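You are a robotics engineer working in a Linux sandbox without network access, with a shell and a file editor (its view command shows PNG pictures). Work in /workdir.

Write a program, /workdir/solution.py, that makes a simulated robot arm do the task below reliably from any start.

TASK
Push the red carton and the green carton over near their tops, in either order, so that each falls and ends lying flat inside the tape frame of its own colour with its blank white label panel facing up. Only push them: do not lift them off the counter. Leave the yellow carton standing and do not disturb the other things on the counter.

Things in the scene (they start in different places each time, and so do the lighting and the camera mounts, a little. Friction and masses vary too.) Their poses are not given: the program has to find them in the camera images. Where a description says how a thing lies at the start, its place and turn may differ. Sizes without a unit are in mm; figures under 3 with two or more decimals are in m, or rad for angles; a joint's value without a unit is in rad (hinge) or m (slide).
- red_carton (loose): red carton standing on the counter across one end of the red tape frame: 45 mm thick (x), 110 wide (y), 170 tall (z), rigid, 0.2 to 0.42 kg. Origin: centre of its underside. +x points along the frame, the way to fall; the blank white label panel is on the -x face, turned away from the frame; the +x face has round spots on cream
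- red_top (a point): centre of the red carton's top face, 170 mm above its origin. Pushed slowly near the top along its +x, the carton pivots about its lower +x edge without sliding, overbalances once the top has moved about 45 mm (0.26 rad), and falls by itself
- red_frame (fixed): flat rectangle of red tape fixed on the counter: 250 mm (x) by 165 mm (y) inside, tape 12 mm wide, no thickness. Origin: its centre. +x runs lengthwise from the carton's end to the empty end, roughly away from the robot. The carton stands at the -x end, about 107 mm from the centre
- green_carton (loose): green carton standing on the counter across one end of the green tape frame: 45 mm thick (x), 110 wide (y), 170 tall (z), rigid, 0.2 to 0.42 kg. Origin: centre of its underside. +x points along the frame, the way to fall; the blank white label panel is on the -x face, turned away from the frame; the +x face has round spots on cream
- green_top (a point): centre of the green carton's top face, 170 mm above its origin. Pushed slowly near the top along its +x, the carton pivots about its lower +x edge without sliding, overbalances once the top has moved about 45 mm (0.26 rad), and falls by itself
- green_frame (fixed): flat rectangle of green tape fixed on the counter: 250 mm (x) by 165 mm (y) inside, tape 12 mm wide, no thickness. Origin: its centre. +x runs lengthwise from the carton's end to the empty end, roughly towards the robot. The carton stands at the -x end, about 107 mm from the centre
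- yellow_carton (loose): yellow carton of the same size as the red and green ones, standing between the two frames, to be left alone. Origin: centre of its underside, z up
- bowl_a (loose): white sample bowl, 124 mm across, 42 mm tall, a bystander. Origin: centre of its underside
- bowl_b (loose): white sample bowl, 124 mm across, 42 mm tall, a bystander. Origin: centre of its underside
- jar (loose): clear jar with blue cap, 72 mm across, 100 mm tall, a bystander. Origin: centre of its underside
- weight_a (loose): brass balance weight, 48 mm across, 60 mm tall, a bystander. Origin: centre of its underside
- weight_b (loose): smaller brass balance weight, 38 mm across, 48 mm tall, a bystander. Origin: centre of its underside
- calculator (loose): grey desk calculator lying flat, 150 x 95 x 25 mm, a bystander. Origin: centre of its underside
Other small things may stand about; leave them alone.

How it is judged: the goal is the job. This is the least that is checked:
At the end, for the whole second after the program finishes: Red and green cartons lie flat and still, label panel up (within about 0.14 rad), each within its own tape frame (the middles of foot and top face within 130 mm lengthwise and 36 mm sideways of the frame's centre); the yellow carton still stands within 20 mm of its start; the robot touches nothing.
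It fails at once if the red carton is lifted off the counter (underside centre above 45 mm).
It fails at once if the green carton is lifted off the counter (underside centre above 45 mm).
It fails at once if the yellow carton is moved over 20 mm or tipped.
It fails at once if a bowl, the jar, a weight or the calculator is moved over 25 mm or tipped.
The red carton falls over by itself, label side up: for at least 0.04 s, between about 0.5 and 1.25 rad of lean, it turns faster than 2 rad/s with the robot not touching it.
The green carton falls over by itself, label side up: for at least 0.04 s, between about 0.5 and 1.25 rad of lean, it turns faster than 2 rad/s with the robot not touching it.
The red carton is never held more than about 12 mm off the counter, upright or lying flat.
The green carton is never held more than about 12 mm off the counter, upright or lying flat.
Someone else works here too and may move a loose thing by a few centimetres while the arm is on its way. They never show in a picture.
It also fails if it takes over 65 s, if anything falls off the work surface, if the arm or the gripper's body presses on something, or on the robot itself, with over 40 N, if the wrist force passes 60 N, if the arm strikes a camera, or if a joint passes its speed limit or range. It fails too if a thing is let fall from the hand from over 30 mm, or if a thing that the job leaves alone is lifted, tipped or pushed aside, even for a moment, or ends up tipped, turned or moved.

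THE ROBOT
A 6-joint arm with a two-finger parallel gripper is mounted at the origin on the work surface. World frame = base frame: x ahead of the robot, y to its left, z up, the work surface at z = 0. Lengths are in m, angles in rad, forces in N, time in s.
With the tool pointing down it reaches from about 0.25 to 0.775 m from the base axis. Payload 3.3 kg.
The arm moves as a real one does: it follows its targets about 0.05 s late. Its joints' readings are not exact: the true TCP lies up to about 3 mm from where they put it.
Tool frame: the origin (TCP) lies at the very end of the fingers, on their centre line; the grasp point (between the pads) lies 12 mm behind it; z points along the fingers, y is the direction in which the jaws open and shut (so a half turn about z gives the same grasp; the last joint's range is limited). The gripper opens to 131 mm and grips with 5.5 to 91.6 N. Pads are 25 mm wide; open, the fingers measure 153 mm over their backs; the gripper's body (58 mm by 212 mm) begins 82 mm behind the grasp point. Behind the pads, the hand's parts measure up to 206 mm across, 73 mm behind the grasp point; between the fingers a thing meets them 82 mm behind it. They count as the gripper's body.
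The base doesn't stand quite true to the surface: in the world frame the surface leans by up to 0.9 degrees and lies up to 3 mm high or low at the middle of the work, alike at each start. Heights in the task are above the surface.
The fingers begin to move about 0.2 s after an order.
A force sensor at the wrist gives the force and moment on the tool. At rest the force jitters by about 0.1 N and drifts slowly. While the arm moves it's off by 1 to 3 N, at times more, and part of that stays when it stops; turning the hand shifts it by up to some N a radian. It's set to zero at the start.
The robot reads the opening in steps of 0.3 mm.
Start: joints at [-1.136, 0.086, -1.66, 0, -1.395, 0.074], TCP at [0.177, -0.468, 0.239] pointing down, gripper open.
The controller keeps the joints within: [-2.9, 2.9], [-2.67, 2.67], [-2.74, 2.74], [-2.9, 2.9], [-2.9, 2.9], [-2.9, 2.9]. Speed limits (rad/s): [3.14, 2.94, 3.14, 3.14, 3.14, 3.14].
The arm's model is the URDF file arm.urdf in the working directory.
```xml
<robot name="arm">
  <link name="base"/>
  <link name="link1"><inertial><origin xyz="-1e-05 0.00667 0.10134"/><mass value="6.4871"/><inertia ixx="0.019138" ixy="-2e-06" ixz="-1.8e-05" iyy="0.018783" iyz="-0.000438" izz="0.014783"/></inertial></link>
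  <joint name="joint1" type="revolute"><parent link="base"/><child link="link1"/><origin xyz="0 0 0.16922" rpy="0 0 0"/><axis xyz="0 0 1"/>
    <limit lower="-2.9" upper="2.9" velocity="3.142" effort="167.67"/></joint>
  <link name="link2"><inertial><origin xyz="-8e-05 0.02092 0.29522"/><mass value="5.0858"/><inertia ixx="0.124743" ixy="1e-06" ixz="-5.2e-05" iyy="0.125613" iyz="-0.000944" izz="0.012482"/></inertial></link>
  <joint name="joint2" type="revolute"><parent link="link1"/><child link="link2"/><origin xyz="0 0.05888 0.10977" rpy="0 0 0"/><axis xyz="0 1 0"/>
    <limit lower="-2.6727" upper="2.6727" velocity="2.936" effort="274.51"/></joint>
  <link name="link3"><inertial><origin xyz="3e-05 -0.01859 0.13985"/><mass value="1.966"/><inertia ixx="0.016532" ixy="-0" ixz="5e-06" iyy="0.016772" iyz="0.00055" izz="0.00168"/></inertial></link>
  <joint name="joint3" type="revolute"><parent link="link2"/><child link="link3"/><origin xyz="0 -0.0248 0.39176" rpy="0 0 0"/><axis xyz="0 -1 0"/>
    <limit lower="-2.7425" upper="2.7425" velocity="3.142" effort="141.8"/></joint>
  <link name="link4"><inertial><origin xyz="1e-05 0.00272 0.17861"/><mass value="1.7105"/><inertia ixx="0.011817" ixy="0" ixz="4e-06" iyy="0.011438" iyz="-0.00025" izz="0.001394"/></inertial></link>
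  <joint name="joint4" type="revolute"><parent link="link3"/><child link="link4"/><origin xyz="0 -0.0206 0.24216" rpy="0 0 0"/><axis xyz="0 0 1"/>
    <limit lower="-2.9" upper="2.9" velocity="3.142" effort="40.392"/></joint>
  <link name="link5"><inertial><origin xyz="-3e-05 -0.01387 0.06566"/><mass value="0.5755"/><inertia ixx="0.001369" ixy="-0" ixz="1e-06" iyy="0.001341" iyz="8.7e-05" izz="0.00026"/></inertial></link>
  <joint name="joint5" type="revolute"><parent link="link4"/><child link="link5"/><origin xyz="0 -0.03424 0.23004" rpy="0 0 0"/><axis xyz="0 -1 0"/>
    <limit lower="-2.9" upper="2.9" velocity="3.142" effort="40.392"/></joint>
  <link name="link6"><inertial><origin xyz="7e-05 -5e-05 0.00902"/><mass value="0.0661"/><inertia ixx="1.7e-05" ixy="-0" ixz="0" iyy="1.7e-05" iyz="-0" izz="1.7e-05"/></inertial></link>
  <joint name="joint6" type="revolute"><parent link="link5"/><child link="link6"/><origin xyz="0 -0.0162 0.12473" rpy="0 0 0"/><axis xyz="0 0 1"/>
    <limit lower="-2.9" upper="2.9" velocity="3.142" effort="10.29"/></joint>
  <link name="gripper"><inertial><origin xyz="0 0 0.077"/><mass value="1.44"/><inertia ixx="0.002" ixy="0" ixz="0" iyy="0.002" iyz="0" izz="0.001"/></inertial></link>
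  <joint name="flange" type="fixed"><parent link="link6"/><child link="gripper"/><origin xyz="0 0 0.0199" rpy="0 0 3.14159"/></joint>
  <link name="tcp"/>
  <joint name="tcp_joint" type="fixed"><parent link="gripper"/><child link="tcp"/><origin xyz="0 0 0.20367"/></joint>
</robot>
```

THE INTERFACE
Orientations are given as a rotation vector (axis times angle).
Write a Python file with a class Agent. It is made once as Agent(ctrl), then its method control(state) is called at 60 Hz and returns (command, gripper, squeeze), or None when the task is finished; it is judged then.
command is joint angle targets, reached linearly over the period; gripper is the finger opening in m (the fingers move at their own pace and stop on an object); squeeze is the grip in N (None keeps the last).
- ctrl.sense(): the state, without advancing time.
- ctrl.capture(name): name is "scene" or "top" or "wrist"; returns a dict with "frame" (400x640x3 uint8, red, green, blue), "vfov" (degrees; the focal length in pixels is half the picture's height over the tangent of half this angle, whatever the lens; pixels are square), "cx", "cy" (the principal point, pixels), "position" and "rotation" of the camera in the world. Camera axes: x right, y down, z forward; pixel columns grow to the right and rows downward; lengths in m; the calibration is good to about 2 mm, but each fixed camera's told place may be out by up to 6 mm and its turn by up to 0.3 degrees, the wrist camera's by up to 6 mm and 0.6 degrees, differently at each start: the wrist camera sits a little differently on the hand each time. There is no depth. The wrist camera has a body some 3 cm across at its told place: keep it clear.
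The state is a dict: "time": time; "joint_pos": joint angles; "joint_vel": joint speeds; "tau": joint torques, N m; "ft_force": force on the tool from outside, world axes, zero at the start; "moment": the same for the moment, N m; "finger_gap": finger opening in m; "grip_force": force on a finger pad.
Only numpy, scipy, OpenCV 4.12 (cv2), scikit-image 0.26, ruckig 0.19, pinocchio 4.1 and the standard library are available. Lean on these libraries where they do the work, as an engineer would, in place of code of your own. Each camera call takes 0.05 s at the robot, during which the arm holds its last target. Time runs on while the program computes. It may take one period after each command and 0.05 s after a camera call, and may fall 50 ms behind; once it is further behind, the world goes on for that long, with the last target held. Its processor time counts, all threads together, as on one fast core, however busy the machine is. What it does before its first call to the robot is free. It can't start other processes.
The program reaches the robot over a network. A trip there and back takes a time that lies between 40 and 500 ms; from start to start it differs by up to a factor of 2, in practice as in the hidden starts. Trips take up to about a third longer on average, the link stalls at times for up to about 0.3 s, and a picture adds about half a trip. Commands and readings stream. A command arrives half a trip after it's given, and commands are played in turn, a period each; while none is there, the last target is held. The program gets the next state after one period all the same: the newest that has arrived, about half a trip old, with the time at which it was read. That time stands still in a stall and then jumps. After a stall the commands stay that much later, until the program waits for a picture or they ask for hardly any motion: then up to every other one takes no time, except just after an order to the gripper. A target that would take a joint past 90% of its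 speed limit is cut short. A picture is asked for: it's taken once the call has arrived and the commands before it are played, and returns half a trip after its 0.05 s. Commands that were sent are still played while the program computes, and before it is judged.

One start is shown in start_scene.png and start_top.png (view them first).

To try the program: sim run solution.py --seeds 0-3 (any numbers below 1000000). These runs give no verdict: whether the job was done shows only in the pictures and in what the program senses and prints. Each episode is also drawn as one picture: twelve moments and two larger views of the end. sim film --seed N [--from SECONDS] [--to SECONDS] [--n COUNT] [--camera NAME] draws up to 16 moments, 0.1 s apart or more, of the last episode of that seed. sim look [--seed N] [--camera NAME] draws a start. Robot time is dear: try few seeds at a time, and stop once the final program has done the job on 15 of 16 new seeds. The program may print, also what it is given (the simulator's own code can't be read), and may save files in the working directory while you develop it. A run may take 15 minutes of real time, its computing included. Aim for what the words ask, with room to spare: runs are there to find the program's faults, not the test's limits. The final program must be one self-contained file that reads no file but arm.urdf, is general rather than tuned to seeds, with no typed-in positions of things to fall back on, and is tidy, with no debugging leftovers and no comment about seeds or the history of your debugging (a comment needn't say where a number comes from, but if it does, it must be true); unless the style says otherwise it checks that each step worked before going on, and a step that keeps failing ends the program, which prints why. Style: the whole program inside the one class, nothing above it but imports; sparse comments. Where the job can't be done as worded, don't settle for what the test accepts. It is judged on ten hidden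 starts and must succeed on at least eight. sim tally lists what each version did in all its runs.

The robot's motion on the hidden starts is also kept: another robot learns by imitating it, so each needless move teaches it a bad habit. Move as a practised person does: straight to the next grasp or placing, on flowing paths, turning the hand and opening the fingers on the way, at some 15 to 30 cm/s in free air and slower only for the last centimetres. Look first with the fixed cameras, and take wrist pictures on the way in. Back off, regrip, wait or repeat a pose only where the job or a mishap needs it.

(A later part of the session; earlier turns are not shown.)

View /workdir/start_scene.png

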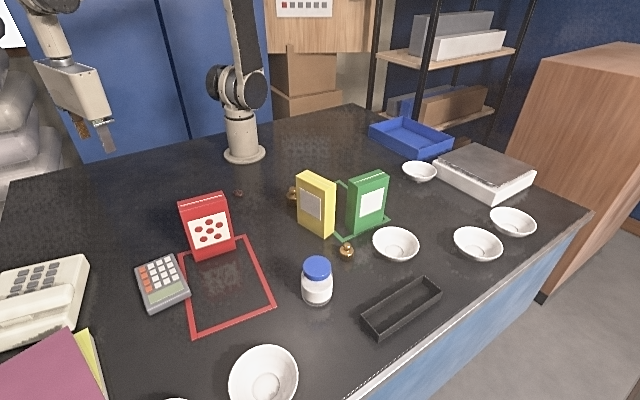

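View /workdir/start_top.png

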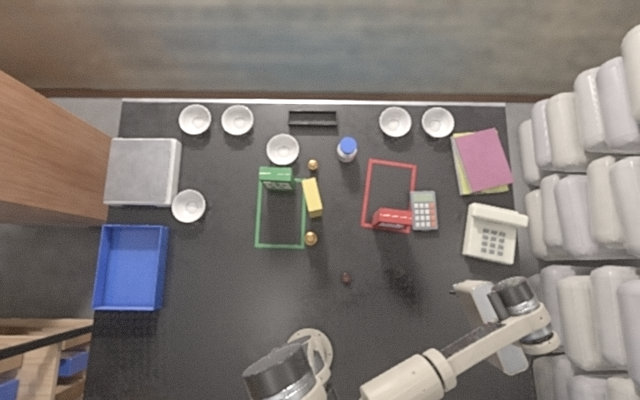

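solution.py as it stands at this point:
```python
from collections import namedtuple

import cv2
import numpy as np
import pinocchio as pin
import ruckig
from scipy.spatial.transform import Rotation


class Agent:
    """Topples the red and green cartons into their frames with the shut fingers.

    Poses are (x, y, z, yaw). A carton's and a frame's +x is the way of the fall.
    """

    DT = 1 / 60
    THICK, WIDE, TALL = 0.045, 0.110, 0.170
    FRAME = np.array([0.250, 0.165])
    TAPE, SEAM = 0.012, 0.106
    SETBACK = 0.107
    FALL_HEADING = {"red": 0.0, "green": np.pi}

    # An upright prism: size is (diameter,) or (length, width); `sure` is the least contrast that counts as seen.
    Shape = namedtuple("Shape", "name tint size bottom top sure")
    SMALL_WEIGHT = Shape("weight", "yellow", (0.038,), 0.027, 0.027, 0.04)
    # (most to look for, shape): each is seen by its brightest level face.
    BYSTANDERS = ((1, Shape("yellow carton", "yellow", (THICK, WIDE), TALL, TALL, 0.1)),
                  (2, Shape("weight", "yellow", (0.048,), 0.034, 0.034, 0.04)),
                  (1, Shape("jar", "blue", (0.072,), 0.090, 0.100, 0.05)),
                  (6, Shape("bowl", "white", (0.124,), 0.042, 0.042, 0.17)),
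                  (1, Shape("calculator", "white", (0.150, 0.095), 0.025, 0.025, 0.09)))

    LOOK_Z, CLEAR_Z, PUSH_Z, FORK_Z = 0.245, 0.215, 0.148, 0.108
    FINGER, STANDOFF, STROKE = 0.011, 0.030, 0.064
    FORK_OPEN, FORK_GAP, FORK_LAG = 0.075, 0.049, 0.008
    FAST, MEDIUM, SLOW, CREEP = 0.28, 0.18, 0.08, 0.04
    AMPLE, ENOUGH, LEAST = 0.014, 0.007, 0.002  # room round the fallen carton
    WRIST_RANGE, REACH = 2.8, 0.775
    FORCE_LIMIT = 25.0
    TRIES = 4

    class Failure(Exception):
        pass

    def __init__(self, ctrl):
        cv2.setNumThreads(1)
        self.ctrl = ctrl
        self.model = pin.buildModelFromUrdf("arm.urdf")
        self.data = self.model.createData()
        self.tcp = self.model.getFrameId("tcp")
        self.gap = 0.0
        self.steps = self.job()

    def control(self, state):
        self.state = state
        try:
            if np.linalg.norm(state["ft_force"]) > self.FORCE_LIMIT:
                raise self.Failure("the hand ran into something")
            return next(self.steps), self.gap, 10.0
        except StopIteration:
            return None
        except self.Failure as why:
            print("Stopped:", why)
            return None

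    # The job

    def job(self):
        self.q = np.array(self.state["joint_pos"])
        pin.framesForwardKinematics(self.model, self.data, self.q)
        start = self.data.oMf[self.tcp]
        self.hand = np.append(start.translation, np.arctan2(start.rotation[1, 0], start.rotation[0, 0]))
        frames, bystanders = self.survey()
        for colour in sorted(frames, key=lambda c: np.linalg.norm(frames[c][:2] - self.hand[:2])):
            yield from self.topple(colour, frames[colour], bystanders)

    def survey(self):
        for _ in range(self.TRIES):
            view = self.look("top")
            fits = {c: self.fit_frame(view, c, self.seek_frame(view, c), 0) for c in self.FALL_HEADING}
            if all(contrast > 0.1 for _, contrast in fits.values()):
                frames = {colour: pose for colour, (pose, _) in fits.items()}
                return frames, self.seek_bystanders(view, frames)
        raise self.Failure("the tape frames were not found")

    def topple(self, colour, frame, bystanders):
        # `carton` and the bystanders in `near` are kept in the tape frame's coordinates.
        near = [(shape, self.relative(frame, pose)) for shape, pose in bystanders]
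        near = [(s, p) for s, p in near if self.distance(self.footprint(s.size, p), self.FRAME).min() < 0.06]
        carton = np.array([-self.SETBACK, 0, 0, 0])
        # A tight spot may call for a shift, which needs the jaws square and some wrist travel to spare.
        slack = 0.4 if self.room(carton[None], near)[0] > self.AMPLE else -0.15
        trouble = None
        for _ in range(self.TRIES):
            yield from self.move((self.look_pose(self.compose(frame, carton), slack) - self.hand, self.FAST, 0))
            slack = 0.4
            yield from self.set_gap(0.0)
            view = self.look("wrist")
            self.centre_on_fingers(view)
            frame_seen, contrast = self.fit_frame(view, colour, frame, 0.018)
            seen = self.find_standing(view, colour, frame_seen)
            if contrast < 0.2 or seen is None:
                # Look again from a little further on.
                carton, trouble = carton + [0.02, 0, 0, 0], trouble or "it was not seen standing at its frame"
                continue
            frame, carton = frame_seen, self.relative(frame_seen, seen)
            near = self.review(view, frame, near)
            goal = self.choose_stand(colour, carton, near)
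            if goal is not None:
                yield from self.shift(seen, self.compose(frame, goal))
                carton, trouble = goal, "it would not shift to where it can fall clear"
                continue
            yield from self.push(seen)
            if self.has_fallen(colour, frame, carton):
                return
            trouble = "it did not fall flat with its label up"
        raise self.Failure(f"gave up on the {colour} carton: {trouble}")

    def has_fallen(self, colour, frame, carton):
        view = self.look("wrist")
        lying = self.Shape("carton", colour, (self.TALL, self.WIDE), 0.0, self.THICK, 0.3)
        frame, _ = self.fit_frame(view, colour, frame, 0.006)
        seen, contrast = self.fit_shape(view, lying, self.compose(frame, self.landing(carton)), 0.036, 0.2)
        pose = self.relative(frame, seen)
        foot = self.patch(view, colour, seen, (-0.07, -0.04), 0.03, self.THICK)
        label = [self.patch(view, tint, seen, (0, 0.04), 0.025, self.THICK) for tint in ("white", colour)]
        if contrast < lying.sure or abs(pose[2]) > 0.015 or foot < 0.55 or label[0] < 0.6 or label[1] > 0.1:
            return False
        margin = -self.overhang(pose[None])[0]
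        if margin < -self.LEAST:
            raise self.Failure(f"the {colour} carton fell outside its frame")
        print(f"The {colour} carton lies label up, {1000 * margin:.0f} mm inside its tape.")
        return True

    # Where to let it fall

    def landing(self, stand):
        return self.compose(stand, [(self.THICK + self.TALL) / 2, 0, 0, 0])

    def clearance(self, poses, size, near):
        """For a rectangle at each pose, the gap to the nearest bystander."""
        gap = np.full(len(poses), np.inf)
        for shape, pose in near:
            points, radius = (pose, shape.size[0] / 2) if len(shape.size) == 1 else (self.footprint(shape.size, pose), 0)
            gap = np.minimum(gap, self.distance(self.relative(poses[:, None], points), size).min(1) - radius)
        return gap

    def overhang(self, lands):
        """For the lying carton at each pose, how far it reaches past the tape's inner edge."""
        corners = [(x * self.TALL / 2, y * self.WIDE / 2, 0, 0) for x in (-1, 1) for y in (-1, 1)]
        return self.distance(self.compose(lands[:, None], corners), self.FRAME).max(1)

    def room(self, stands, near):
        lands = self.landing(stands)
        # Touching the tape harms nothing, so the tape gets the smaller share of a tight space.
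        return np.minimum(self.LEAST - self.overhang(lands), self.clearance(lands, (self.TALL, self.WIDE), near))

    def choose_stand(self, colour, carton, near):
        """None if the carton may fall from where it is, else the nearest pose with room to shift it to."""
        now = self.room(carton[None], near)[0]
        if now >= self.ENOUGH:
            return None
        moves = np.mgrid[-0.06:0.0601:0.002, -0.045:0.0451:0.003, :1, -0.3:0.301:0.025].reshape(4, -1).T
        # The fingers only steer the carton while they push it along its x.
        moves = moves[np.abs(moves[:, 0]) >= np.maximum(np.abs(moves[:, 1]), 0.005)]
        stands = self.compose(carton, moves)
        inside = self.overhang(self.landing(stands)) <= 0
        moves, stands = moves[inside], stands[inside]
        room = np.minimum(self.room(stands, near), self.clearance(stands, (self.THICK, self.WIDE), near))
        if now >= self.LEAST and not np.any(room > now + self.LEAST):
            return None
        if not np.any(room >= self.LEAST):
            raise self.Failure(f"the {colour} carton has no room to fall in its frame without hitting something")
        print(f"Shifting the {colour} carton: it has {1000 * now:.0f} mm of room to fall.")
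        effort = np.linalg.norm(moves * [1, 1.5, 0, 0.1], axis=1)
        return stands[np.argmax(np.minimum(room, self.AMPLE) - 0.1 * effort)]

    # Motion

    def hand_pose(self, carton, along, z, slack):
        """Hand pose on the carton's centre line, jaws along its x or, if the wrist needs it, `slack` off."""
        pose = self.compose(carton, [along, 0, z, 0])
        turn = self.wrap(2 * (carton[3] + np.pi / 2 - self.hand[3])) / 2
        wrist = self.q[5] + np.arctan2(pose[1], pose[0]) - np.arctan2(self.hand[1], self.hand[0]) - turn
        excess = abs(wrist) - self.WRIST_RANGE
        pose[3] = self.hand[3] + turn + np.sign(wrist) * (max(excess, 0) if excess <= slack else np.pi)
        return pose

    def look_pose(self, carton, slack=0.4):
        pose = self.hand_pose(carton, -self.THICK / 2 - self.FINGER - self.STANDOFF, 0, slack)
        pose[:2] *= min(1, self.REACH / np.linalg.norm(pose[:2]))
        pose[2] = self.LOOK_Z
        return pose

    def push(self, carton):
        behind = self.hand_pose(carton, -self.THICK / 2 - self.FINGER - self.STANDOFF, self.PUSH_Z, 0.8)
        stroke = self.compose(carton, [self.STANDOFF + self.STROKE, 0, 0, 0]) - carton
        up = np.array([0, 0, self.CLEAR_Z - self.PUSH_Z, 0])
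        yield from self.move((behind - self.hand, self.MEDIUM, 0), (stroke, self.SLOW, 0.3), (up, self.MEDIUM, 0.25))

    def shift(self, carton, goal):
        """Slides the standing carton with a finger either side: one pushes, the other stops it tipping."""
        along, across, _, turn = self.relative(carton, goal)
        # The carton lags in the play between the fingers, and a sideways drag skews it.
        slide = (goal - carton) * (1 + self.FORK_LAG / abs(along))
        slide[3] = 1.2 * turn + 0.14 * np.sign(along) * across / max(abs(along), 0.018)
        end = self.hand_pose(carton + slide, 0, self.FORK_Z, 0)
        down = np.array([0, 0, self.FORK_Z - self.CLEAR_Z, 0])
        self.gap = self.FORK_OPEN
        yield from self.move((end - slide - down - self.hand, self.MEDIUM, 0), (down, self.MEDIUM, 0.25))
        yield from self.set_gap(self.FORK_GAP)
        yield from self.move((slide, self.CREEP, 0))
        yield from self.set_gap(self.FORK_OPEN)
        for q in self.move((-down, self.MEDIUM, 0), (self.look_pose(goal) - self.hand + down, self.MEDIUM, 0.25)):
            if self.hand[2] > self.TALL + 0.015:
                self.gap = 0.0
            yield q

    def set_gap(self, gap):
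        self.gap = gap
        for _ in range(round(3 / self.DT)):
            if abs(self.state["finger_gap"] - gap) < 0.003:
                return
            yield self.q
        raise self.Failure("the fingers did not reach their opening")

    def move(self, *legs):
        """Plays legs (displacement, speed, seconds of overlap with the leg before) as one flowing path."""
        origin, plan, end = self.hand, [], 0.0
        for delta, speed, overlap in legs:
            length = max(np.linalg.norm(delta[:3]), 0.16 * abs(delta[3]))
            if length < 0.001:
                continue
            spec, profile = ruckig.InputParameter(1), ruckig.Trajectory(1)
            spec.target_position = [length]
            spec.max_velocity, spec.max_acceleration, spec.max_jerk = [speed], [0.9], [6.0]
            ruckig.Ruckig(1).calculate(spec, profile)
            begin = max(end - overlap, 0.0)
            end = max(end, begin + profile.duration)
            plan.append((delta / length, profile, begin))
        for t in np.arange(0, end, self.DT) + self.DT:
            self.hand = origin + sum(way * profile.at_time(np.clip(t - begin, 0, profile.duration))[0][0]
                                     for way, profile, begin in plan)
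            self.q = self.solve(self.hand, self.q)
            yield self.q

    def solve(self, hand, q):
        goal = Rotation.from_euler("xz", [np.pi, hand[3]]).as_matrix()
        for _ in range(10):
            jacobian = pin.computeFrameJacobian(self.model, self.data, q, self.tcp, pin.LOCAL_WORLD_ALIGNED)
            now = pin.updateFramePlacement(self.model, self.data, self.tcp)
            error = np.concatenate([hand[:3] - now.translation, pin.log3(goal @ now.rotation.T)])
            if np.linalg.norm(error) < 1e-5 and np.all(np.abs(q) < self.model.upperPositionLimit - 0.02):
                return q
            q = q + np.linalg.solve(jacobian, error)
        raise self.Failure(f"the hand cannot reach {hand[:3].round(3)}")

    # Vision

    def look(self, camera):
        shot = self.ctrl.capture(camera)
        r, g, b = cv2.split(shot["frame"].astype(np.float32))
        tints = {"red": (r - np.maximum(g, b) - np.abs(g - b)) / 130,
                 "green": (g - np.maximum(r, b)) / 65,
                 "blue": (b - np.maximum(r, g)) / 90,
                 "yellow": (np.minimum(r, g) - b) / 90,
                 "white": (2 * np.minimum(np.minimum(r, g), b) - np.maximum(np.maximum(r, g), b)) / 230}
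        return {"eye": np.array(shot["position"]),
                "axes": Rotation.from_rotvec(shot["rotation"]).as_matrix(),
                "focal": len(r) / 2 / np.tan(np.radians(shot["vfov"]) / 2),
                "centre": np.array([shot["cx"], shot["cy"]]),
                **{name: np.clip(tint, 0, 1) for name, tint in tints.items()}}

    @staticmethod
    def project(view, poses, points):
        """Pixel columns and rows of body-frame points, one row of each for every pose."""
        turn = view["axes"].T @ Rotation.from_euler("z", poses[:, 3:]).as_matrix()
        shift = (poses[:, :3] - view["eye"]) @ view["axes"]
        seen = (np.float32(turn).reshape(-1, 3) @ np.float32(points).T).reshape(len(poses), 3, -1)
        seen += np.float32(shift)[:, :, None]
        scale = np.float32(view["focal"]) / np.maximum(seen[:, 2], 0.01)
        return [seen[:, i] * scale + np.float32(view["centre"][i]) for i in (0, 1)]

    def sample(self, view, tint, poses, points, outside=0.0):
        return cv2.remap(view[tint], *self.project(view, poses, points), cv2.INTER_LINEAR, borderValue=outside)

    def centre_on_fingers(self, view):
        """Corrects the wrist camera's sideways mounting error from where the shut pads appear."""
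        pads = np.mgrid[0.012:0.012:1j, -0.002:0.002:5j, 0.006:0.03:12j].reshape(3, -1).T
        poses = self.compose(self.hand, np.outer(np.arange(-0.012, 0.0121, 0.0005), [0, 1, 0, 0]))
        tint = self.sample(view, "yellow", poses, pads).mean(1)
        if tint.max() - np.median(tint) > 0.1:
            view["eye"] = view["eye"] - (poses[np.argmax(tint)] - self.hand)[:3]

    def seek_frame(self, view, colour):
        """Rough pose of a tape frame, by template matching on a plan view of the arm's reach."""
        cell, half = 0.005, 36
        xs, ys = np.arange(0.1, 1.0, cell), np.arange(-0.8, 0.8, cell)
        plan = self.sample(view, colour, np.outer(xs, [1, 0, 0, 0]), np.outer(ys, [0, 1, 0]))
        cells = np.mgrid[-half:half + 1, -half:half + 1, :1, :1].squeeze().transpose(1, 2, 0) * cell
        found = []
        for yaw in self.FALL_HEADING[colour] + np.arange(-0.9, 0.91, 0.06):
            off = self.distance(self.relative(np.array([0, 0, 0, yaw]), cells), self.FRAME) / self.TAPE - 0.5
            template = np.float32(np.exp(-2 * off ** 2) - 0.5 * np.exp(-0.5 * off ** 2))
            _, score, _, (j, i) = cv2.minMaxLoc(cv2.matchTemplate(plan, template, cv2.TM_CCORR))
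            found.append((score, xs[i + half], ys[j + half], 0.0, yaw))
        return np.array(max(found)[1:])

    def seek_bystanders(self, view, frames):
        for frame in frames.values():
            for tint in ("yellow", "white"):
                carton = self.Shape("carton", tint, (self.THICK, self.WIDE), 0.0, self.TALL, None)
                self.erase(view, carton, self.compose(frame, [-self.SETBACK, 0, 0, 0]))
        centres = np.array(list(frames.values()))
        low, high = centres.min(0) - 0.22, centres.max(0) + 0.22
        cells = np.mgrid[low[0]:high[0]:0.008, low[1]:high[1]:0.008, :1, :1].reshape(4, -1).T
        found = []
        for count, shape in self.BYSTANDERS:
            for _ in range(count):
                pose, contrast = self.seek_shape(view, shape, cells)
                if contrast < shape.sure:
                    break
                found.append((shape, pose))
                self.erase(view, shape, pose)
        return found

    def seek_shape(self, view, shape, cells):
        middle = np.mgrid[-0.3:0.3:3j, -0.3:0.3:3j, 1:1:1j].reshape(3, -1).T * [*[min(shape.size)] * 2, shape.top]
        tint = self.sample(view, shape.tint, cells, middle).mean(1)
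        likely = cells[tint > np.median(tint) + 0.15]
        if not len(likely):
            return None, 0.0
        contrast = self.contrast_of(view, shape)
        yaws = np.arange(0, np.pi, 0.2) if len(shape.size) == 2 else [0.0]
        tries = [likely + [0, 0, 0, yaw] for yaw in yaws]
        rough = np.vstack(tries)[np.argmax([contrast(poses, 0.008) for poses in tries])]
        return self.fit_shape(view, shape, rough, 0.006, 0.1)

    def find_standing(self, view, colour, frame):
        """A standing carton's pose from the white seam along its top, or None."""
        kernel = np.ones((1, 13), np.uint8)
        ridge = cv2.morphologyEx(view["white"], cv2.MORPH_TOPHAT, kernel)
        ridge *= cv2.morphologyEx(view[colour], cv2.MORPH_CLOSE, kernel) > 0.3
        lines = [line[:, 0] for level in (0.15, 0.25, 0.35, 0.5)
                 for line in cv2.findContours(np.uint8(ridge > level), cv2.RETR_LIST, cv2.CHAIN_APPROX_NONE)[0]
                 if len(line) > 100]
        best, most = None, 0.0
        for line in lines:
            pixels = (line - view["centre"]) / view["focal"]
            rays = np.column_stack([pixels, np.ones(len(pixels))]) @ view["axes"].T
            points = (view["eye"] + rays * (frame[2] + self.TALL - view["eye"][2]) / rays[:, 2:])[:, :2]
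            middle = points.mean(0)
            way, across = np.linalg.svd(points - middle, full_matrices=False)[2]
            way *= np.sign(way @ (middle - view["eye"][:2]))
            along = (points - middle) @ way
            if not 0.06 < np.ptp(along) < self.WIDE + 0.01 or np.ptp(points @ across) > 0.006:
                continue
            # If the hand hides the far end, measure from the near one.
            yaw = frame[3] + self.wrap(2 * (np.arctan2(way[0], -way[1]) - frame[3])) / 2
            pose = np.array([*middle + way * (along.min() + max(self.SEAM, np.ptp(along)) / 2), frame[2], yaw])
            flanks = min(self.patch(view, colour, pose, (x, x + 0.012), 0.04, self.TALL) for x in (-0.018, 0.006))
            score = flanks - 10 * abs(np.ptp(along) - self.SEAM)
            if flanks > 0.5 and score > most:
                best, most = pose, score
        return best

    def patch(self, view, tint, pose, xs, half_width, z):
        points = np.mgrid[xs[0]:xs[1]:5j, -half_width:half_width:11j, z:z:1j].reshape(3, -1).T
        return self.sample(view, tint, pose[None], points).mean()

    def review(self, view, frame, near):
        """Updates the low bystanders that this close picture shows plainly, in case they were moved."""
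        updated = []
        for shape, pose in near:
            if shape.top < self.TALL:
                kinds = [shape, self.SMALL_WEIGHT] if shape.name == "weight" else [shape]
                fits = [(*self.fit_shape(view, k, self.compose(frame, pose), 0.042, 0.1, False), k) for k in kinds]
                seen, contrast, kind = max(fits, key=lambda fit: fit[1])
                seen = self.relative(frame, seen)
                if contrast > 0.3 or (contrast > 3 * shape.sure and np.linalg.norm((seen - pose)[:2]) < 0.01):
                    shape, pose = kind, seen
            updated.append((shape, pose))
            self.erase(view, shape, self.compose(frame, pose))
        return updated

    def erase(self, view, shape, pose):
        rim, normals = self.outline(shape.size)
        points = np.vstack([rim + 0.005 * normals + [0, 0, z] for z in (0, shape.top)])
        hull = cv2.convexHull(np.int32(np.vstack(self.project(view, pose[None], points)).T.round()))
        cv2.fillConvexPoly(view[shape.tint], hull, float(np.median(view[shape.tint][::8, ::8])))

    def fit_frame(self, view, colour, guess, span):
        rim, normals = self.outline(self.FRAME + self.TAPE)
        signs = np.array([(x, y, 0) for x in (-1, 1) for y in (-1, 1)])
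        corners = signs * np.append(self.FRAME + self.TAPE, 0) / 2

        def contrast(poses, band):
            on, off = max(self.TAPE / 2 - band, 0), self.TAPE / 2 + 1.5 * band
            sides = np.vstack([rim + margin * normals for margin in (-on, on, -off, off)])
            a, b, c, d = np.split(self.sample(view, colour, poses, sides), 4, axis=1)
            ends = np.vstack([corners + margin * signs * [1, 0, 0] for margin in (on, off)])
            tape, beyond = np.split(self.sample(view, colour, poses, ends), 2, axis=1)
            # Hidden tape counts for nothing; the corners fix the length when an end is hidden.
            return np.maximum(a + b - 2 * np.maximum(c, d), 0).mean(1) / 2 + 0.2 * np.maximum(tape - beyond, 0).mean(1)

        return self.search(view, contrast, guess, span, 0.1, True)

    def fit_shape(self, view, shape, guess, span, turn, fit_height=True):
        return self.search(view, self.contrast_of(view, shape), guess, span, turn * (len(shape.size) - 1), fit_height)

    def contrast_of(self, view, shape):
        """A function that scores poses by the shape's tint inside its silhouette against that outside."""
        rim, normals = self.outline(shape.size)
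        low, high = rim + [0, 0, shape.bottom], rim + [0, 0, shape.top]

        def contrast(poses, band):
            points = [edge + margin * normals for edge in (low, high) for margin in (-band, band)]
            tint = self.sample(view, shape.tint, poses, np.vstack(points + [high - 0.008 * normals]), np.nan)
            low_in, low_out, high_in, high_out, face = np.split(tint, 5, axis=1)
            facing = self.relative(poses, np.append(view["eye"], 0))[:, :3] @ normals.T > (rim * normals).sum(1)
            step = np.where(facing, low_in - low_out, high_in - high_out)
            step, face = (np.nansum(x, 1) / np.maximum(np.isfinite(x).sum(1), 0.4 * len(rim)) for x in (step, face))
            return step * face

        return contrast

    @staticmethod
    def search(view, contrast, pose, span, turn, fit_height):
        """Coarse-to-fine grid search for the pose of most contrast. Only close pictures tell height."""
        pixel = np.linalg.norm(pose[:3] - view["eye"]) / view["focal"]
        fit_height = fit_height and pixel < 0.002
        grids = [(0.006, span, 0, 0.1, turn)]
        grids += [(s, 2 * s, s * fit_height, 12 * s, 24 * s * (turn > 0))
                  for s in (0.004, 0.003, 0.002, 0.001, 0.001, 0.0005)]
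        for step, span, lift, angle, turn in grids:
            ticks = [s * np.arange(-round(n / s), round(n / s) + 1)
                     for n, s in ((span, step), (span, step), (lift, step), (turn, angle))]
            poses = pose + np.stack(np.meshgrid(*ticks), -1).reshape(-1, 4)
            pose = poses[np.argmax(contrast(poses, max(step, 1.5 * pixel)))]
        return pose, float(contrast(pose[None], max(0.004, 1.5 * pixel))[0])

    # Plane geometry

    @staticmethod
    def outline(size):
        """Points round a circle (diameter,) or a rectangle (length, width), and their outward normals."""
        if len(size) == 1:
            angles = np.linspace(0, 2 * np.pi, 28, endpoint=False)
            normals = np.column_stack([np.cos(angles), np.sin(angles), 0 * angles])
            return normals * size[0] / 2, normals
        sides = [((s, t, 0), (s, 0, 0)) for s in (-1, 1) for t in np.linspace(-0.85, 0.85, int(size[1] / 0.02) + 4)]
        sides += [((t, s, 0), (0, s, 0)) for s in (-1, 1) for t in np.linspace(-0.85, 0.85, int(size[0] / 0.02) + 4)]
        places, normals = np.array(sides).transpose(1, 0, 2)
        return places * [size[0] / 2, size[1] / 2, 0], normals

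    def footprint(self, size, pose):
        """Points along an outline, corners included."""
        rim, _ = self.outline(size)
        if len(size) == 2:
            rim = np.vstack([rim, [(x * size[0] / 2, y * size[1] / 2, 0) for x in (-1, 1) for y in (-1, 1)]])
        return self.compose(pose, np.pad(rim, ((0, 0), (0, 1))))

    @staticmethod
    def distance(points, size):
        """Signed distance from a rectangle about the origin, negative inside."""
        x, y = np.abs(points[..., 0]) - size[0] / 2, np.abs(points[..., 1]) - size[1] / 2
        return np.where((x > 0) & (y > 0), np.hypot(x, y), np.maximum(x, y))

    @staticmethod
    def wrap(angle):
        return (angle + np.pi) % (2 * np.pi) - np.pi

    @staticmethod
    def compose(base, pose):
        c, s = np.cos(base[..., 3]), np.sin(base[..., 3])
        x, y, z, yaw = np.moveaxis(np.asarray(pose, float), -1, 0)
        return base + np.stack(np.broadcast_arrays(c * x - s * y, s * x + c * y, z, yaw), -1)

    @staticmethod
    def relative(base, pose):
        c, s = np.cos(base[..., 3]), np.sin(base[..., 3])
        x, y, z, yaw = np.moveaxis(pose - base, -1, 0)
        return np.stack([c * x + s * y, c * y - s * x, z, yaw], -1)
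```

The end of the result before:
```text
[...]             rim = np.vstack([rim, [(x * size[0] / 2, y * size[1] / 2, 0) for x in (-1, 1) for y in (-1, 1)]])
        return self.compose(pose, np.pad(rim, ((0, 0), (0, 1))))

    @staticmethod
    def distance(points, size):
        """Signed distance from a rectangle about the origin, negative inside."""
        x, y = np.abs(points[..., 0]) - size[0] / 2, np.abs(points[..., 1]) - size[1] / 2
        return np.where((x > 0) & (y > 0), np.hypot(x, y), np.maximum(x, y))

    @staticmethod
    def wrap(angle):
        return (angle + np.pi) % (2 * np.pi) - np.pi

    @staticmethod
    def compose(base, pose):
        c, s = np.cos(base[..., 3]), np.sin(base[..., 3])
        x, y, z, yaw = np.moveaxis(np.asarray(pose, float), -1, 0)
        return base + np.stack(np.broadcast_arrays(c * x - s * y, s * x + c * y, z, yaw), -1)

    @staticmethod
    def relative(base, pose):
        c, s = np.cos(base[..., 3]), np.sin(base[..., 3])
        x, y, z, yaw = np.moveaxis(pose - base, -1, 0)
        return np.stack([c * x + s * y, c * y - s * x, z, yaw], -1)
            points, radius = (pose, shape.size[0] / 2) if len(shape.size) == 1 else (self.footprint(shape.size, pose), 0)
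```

```bash
cd /workdir; python3 - <<'E'
s=open('solution.py').read()
def R(a,b):
    global s
    assert a in s,a
    s=s.replace(a,b)
R('''        for shape, pose in near:
            points, radius = (pose, shape.size[0] / 2) if len(shape.size) == 1 else (self.footprint(shape.size, pose), 0)
''','''        for shape, pose in near:
            is_round = len(shape.size) == 1
            points, radius = (pose, shape.size[0] / 2) if is_round else (self.footprint(shape.size, pose), 0)
''')
R("self.FORK_Z, 0)\n","self.FORK_Z, -abs(slide[3]))\n")
R('''"""Hand pose on the carton's centre line, jaws along its x or, if the wrist needs it, `slack` off."""''','''"""Hand pose on the carton's centre line, jaws along its x; half turned if the wrist overruns by `slack`."""''')
R('''            # If the hand hides the far end, measure from the near one.
            yaw = frame[3] + self.wrap(2 * (np.arctan2(way[0], -way[1]) - frame[3])) / 2
''','''            yaw = frame[3] + self.wrap(2 * (np.arctan2(way[0], -way[1]) - frame[3])) / 2
            # If the hand hides the far end, measure from the near one.
''')
open('solution.py','w').write(s)
E
sim run solution.py --seeds 500-507 | grep -v printed | sed 's/(forces smoothed.*limit)//'
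```

```text
seed 500: ran (11.36 s, 0.06 s of it while the program computed)
  peaks : {'wrist_N': 2.26, 'joint_speed': 0.34}
    The red carton lies label up, 25 mm inside its tape.
    The green carton lies label up, 16 mm inside its tape.
seed 501: ran (12.65 s, 0.05 s of it while the program computed)
  peaks : {'wrist_N': 4.42, 'joint_speed': 0.33}
    The green carton lies label up, 18 mm inside its tape.
    The red carton lies label up, 23 mm inside its tape.
seed 502: ran (16.2 s, 0.07 s of it while the program computed)
  peaks : {'wrist_N': 4.55, 'joint_speed': 0.3}
    The red carton lies label up, 22 mm inside its tape.
    Shifting the green carton: it has 7 mm of room to fall.
    The green carton lies label up, 15 mm inside its tape.
seed 503: ran (11.28 s, 0.07 s of it while the program computed)
  peaks : {'wrist_N': 2.81, 'joint_speed': 0.28}
    The red carton lies label up, 25 mm inside its tape.
    The green carton lies label up, 20 mm inside its tape.
seed 504: ran (21.43 s, 0.05 s of it while the program computed)
  peaks : {'wrist_N': 4.17, 'joint_speed': 0.3}
    Shifting the red carton: it has -15 mm of room to fall.
    The red carton lies label up, 19 mm inside its tape.
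    Shifting the green carton: it has -0 mm of room to fall.
    The green carton lies label up, 21 mm inside its tape.
seed 505: ran (11.03 s, 0.07 s of it while the program computed)
  peaks : {'wrist_N': 3.41, 'joint_speed': 0.29}
    The red carton lies label up, 21 mm inside its tape.
    The green carton lies label up, 19 mm inside its tape.
seed 506: ran (11.04 s, 0.06 s of it while the program computed)
  peaks : {'wrist_N': 2.08, 'joint_speed': 0.26}
    The red carton lies label up, 19 mm inside its tape.
    The green carton lies label up, 17 mm inside its tape.
seed 507: ran (11.94 s, 0.06 s of it while the program computed)
  peaks : {'wrist_N': 3.98, 'joint_speed': 0.28}
    The green carton lies label up, 25 mm inside its tape.
    The red carton lies label up, 20 mm inside its tape.
seed 500 drawn, picture: /workdir/pics/film_91_500.png
seed 501 drawn, picture: /workdir/pics/film_91_501.png
seed 502 drawn, picture: /workdir/pics/film_91_502.png
seed 503 drawn, picture: /workdir/pics/film_91_503.png
seed 504 drawn, picture: /workdir/pics/film_91_504.png
seed 505 drawn, picture: /workdir/pics/film_91_505.png
seed 506 drawn, picture: /workdir/pics/film_91_506.png
seed 507 drawn, picture: /workdir/pics/film_91_507.png
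8 run
```

```bash
cd /workdir; sim run solution.py --seeds 508-515 | grep -v -e printed -e drawn | sed 's/(forces smoothed.*limit)//'
python3 - <<'E'
import cv2,glob,numpy as np
for k,r in enumerate((range(500,508),range(508,516))):
  L=[]
  for s in r:
    im=cv2.imread(glob.glob('pics/film_*_%d.png'%s)[0])
    a=cv2.resize(im[30:190,50:270],None,fx=2,fy=2,interpolation=cv2.INTER_CUBIC);b=cv2.resize(im[480:640,950:1170],None,fx=2,fy=2,interpolation=cv2.INTER_CUBIC)
    x=np.hstack([a,b]);cv2.putText(x,str(s),(5,20),0,.7,(0,255,255),2);L.append(x)
  cv2.imwrite('F%d.png'%k,np.vstack([np.hstack(L[i:i+2]) for i in range(0,8,2)]))
E
```

View /workdir/F0.png

View /workdir/F1.png

View /workdir/pics/film_91_504.png

```text
seed 508: ran (10.97 s, 0.06 s of it while the program computed)
  peaks : {'wrist_N': 1.82, 'joint_speed': 0.39}
    The red carton lies label up, 21 mm inside its tape.
    The green carton lies label up, 15 mm inside its tape.
seed 509: ran (11.09 s, 0.07 s of it while the program computed)
  peaks : {'wrist_N': 1.93, 'joint_speed': 0.29}
    The red carton lies label up, 25 mm inside its tape.
    The green carton lies label up, 19 mm inside its tape.
seed 510: ran (11.87 s, 0.07 s of it while the program computed)
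  peaks : {'wrist_N': 4.09, 'joint_speed': 0.3}
    The green carton lies label up, 13 mm inside its tape.
    The red carton lies label up, 23 mm inside its tape.
seed 511: ran (12.12 s, 0.06 s of it while the program computed)
  peaks : {'wrist_N': 3.46, 'joint_speed': 0.34}
    The green carton lies label up, 25 mm inside its tape.
    The red carton lies label up, 20 mm inside its tape.
seed 512: ran (12.57 s, 0.05 s of it while the program computed)
  peaks : {'wrist_N': 2.23, 'joint_speed': 0.33}
    The green carton lies label up, 23 mm inside its tape.
    The red carton lies label up, 23 mm inside its tape.
seed 513: ran (11.37 s, 0.05 s of it while the program computed)
  peaks : {'wrist_N': 2.34, 'joint_speed': 0.3}
    The red carton lies label up, 23 mm inside its tape.
    The green carton lies label up, 22 mm inside its tape.
seed 514: ran (12.62 s, 0.06 s of it while the program computed)
  peaks : {'wrist_N': 1.92, 'joint_speed': 0.37}
    The green carton lies label up, 19 mm inside its tape.
    The red carton lies label up, 22 mm inside its tape.
seed 515: ran (11.6 s, 0.07 s of it while the program computed)
  peaks : {'wrist_N': 3.7, 'joint_speed': 0.34}
    The red carton lies label up, 14 mm inside its tape.
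    The green carton lies label up, 15 mm inside its tape.
8 run
```

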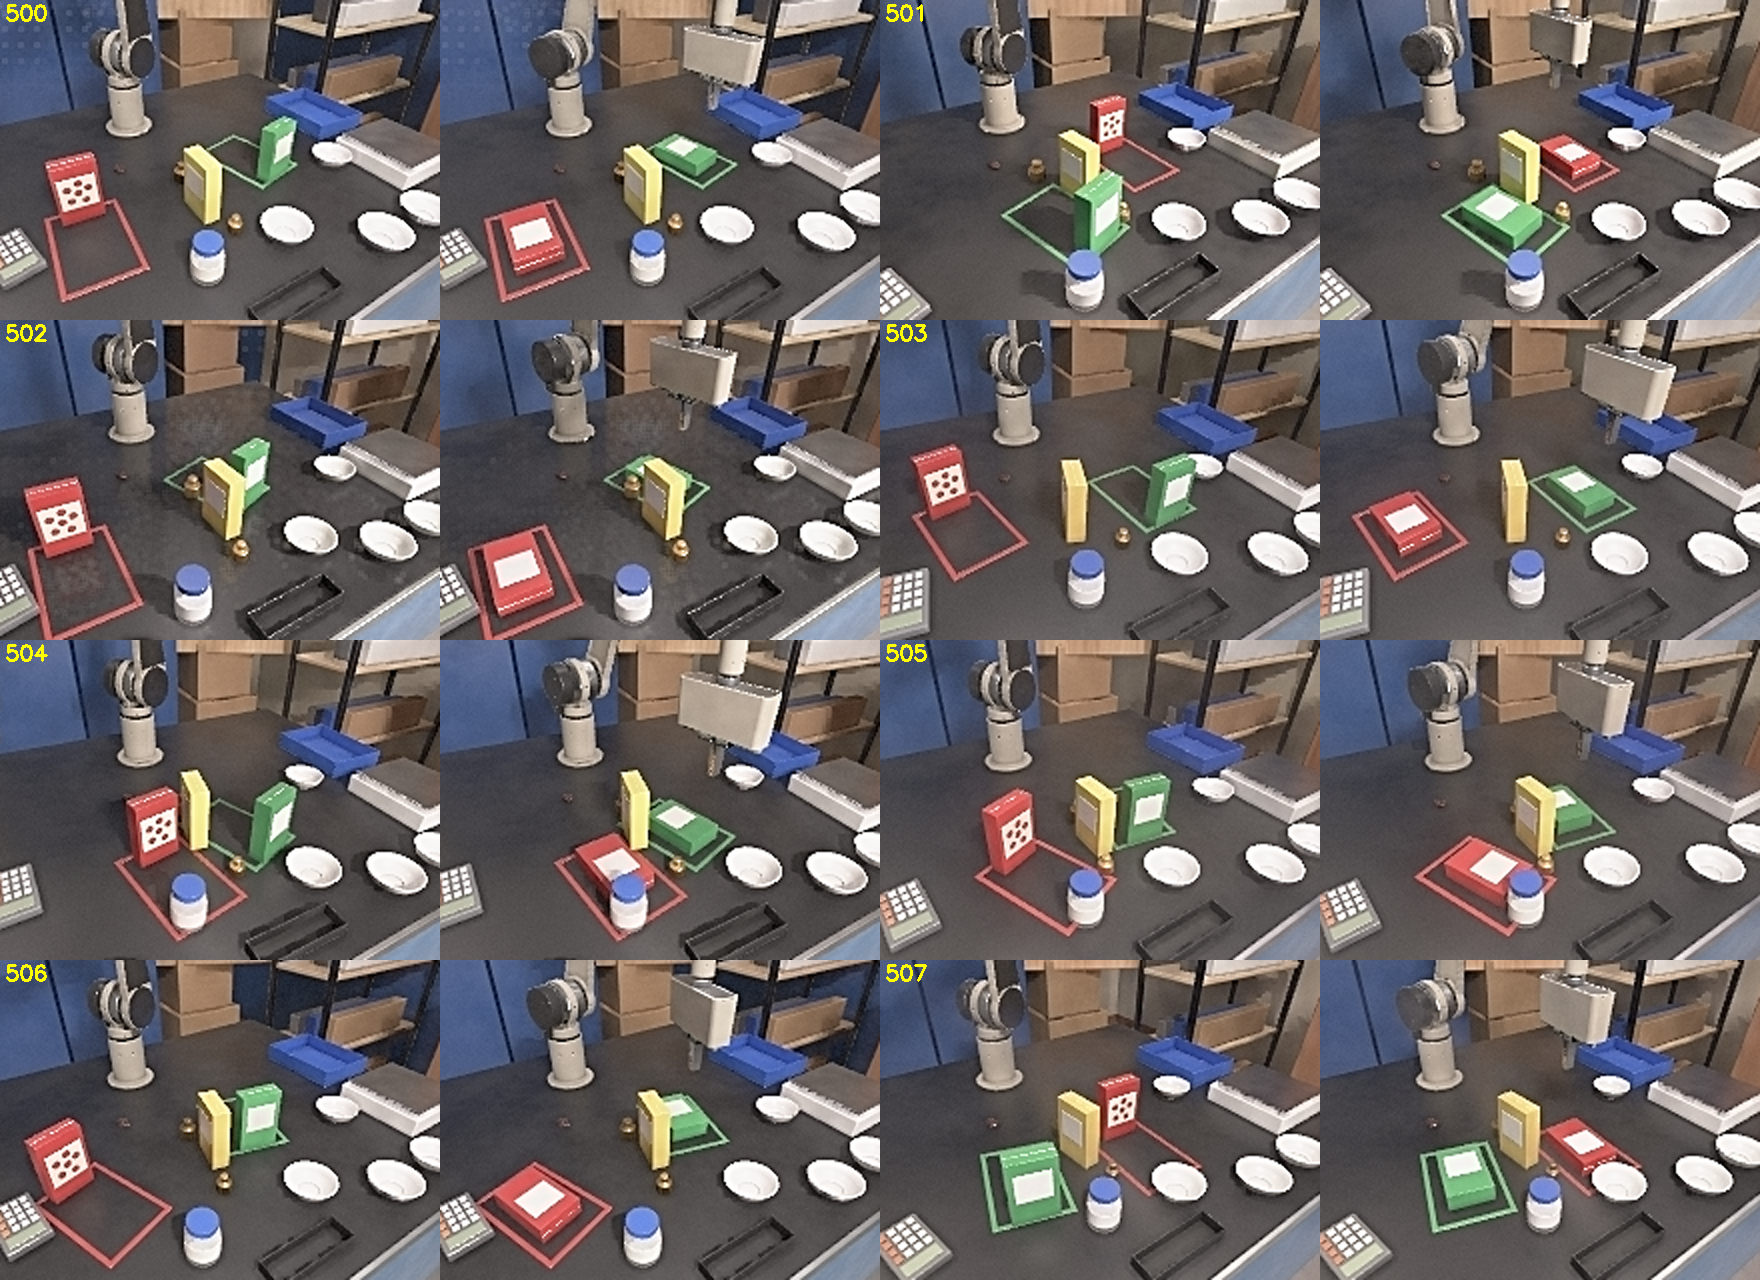

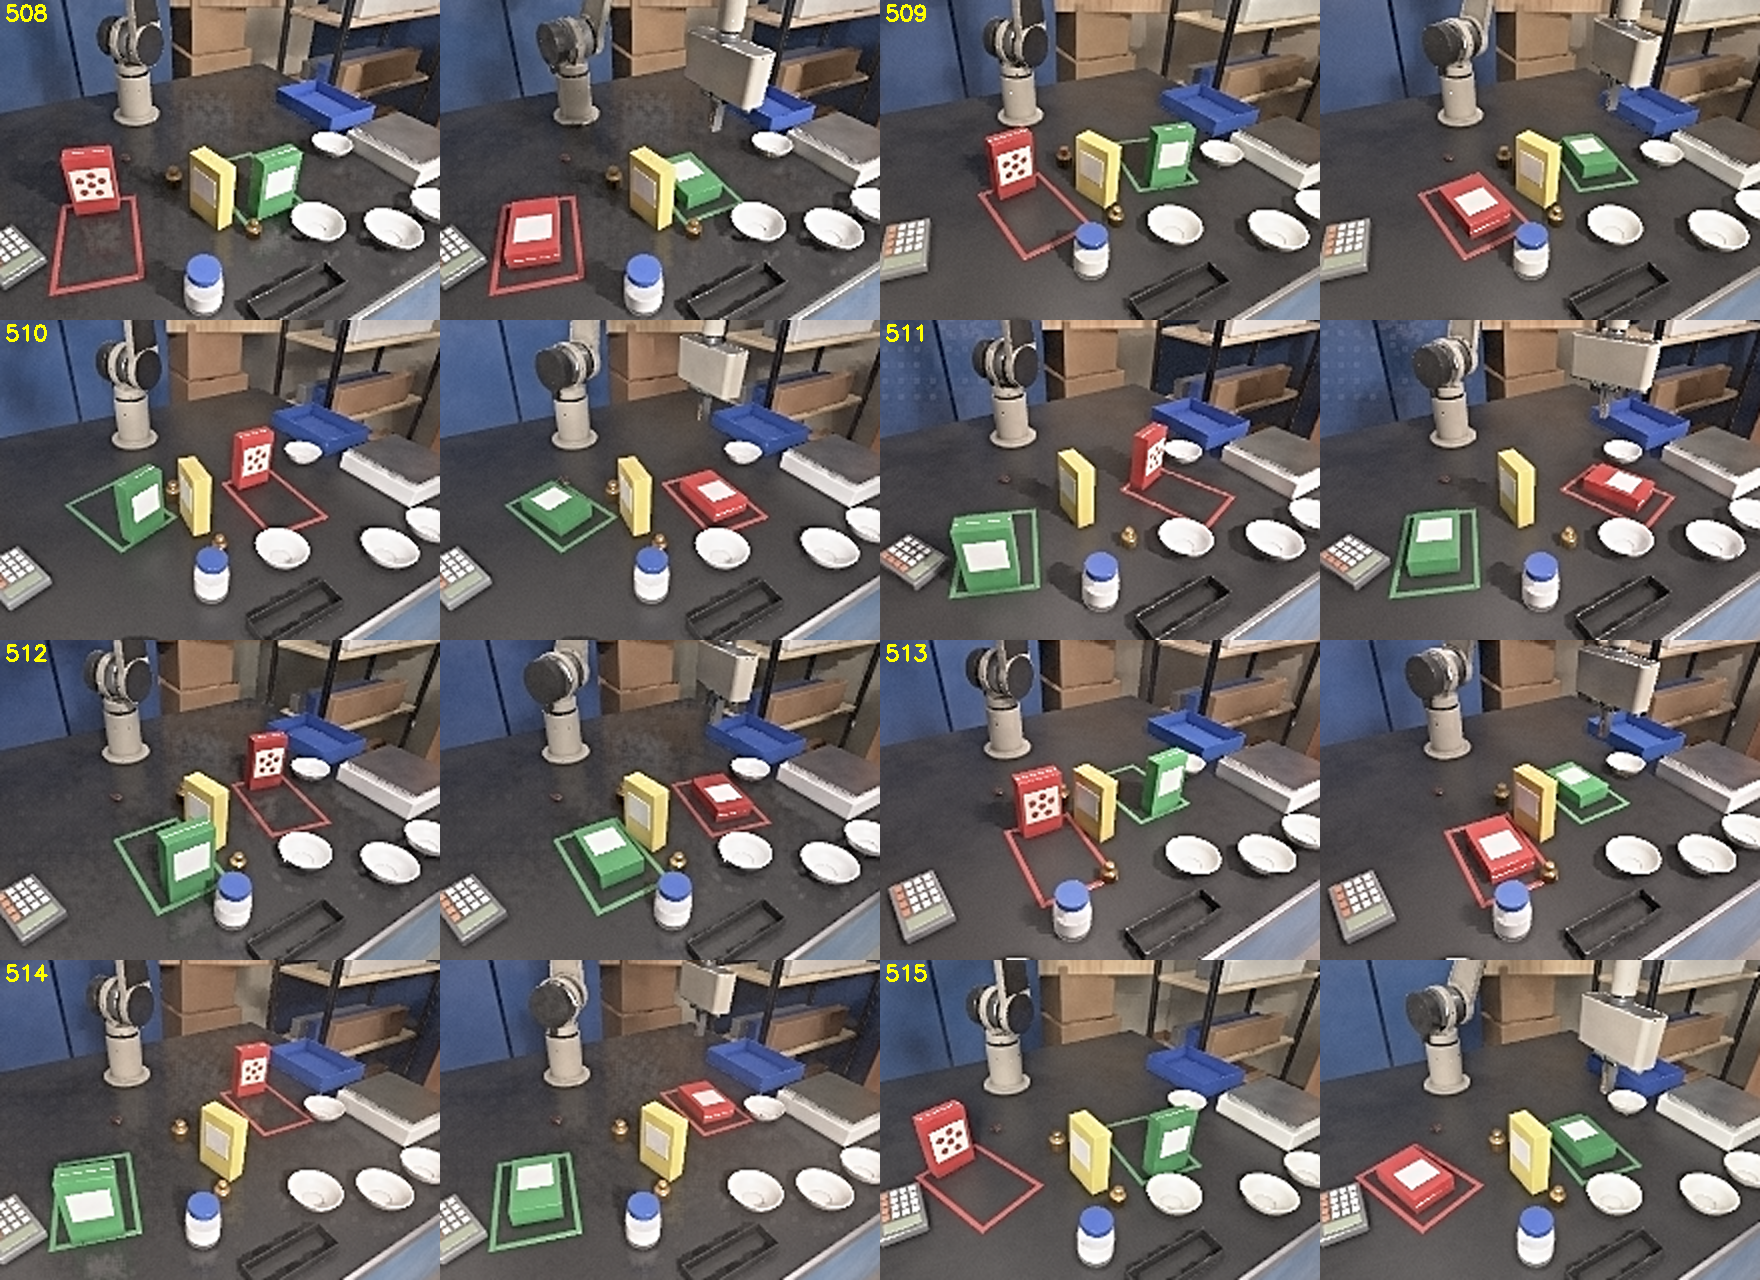

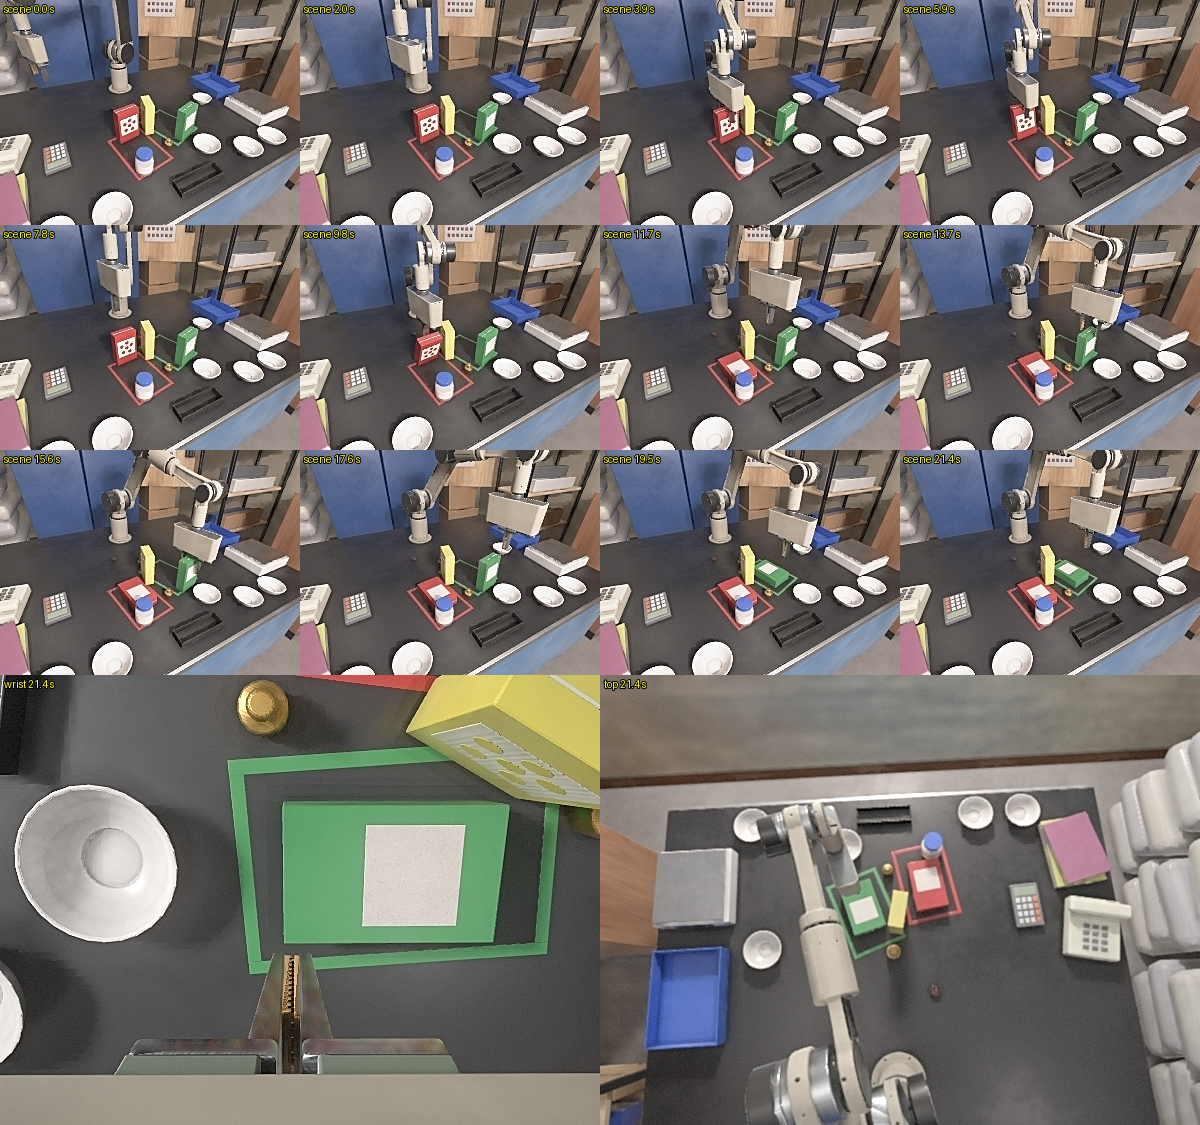

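```bash
cd /workdir; p=$(sim film --seed 506 --from 2.6 --to 4.1 --n 16 | awk '{print $2}'); cp $p film.png; sim tally solution.py; rm -rf __pycache__ dbg.py probe.* t.py t2.py T.png U.png S.png
```

View /workdir/film.png

```text
version 1, probe.py: 1 runs, on seeds 0; peak wrist force 0 N, highest fall 0 mm, largest shift of a thing to be left alone 0 mm
version 2, probe.py: 11 runs, on seeds 1-11; peak wrist force 0 N, highest fall 0 mm, largest shift of a thing to be left alone 0 mm
version 3, dbg.py: 3 runs, on seeds 0-1,9; peak wrist force 4 N, highest fall 9 mm, largest shift of a thing to be left alone 3 mm
version 4, dbg.py: 10 runs, on seeds 12-21; peak wrist force 5 N, highest fall 3 mm, largest shift of a thing to be left alone 47 mm
version 5, probe.py: 40 runs, on seeds 100-139; peak wrist force 0 N, highest fall 0 mm, largest shift of a thing to be left alone 0 mm
version 6, dbg.py: 2 runs, on seeds 9,17; peak wrist force 5 N, highest fall 0 mm, largest shift of a thing to be left alone 0 mm
version 7, dbg.py: 9 runs, on seeds 14-15,21,101,105,115-116,119,139; peak wrist force 5 N, highest fall 0 mm, largest shift of a thing to be left alone 0 mm
version 8, dbg.py: 4 runs, on seeds 15,101,119,139; peak wrist force 5 N, highest fall 0 mm, largest shift of a thing to be left alone 0 mm
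version 9, dbg.py: 3 runs, on seeds 12-13,18; peak wrist force 3 N, highest fall 0 mm, largest shift of a thing to be left alone 0 mm
version 10, solution.py as it stands: 16 runs, on seeds 500-515; peak wrist force 4 N, highest fall 0 mm, largest shift of a thing to be left alone 0 mm
```

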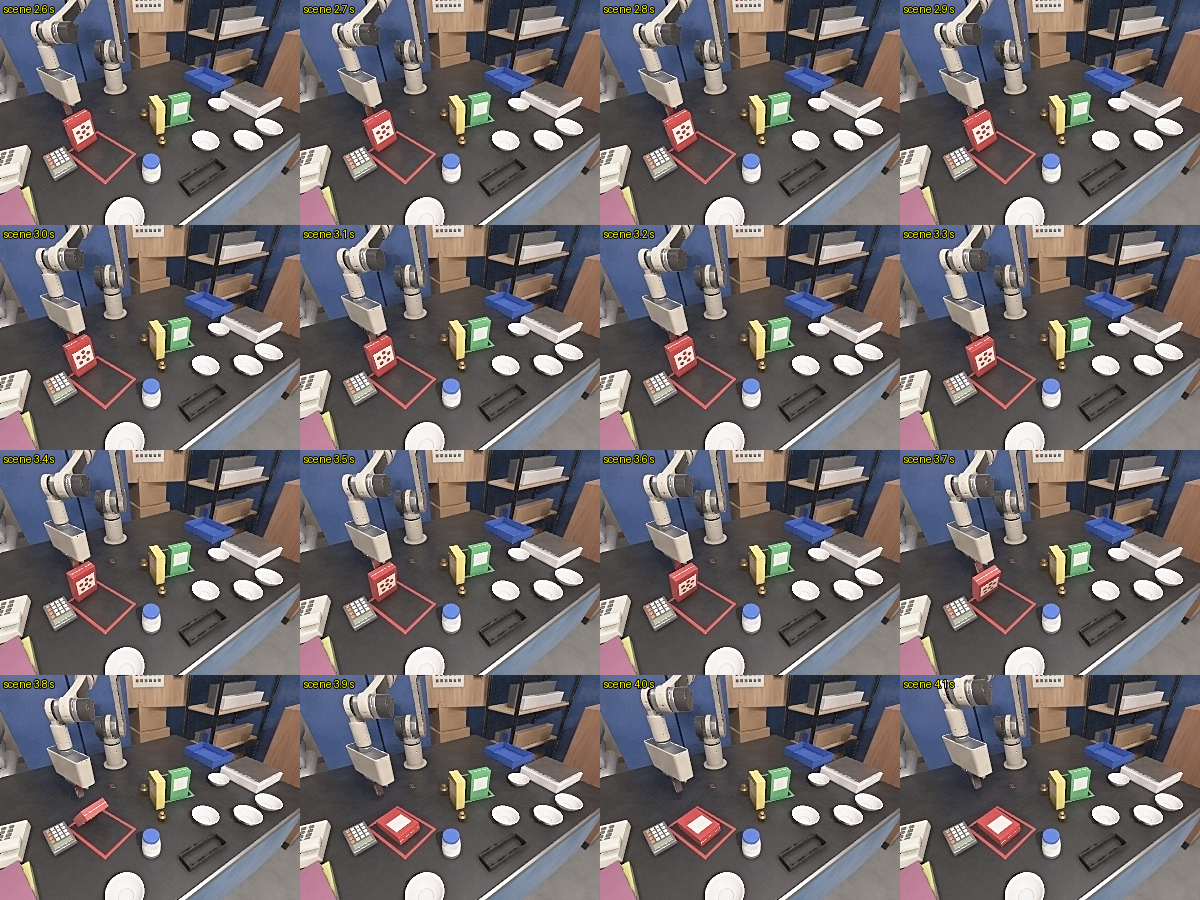

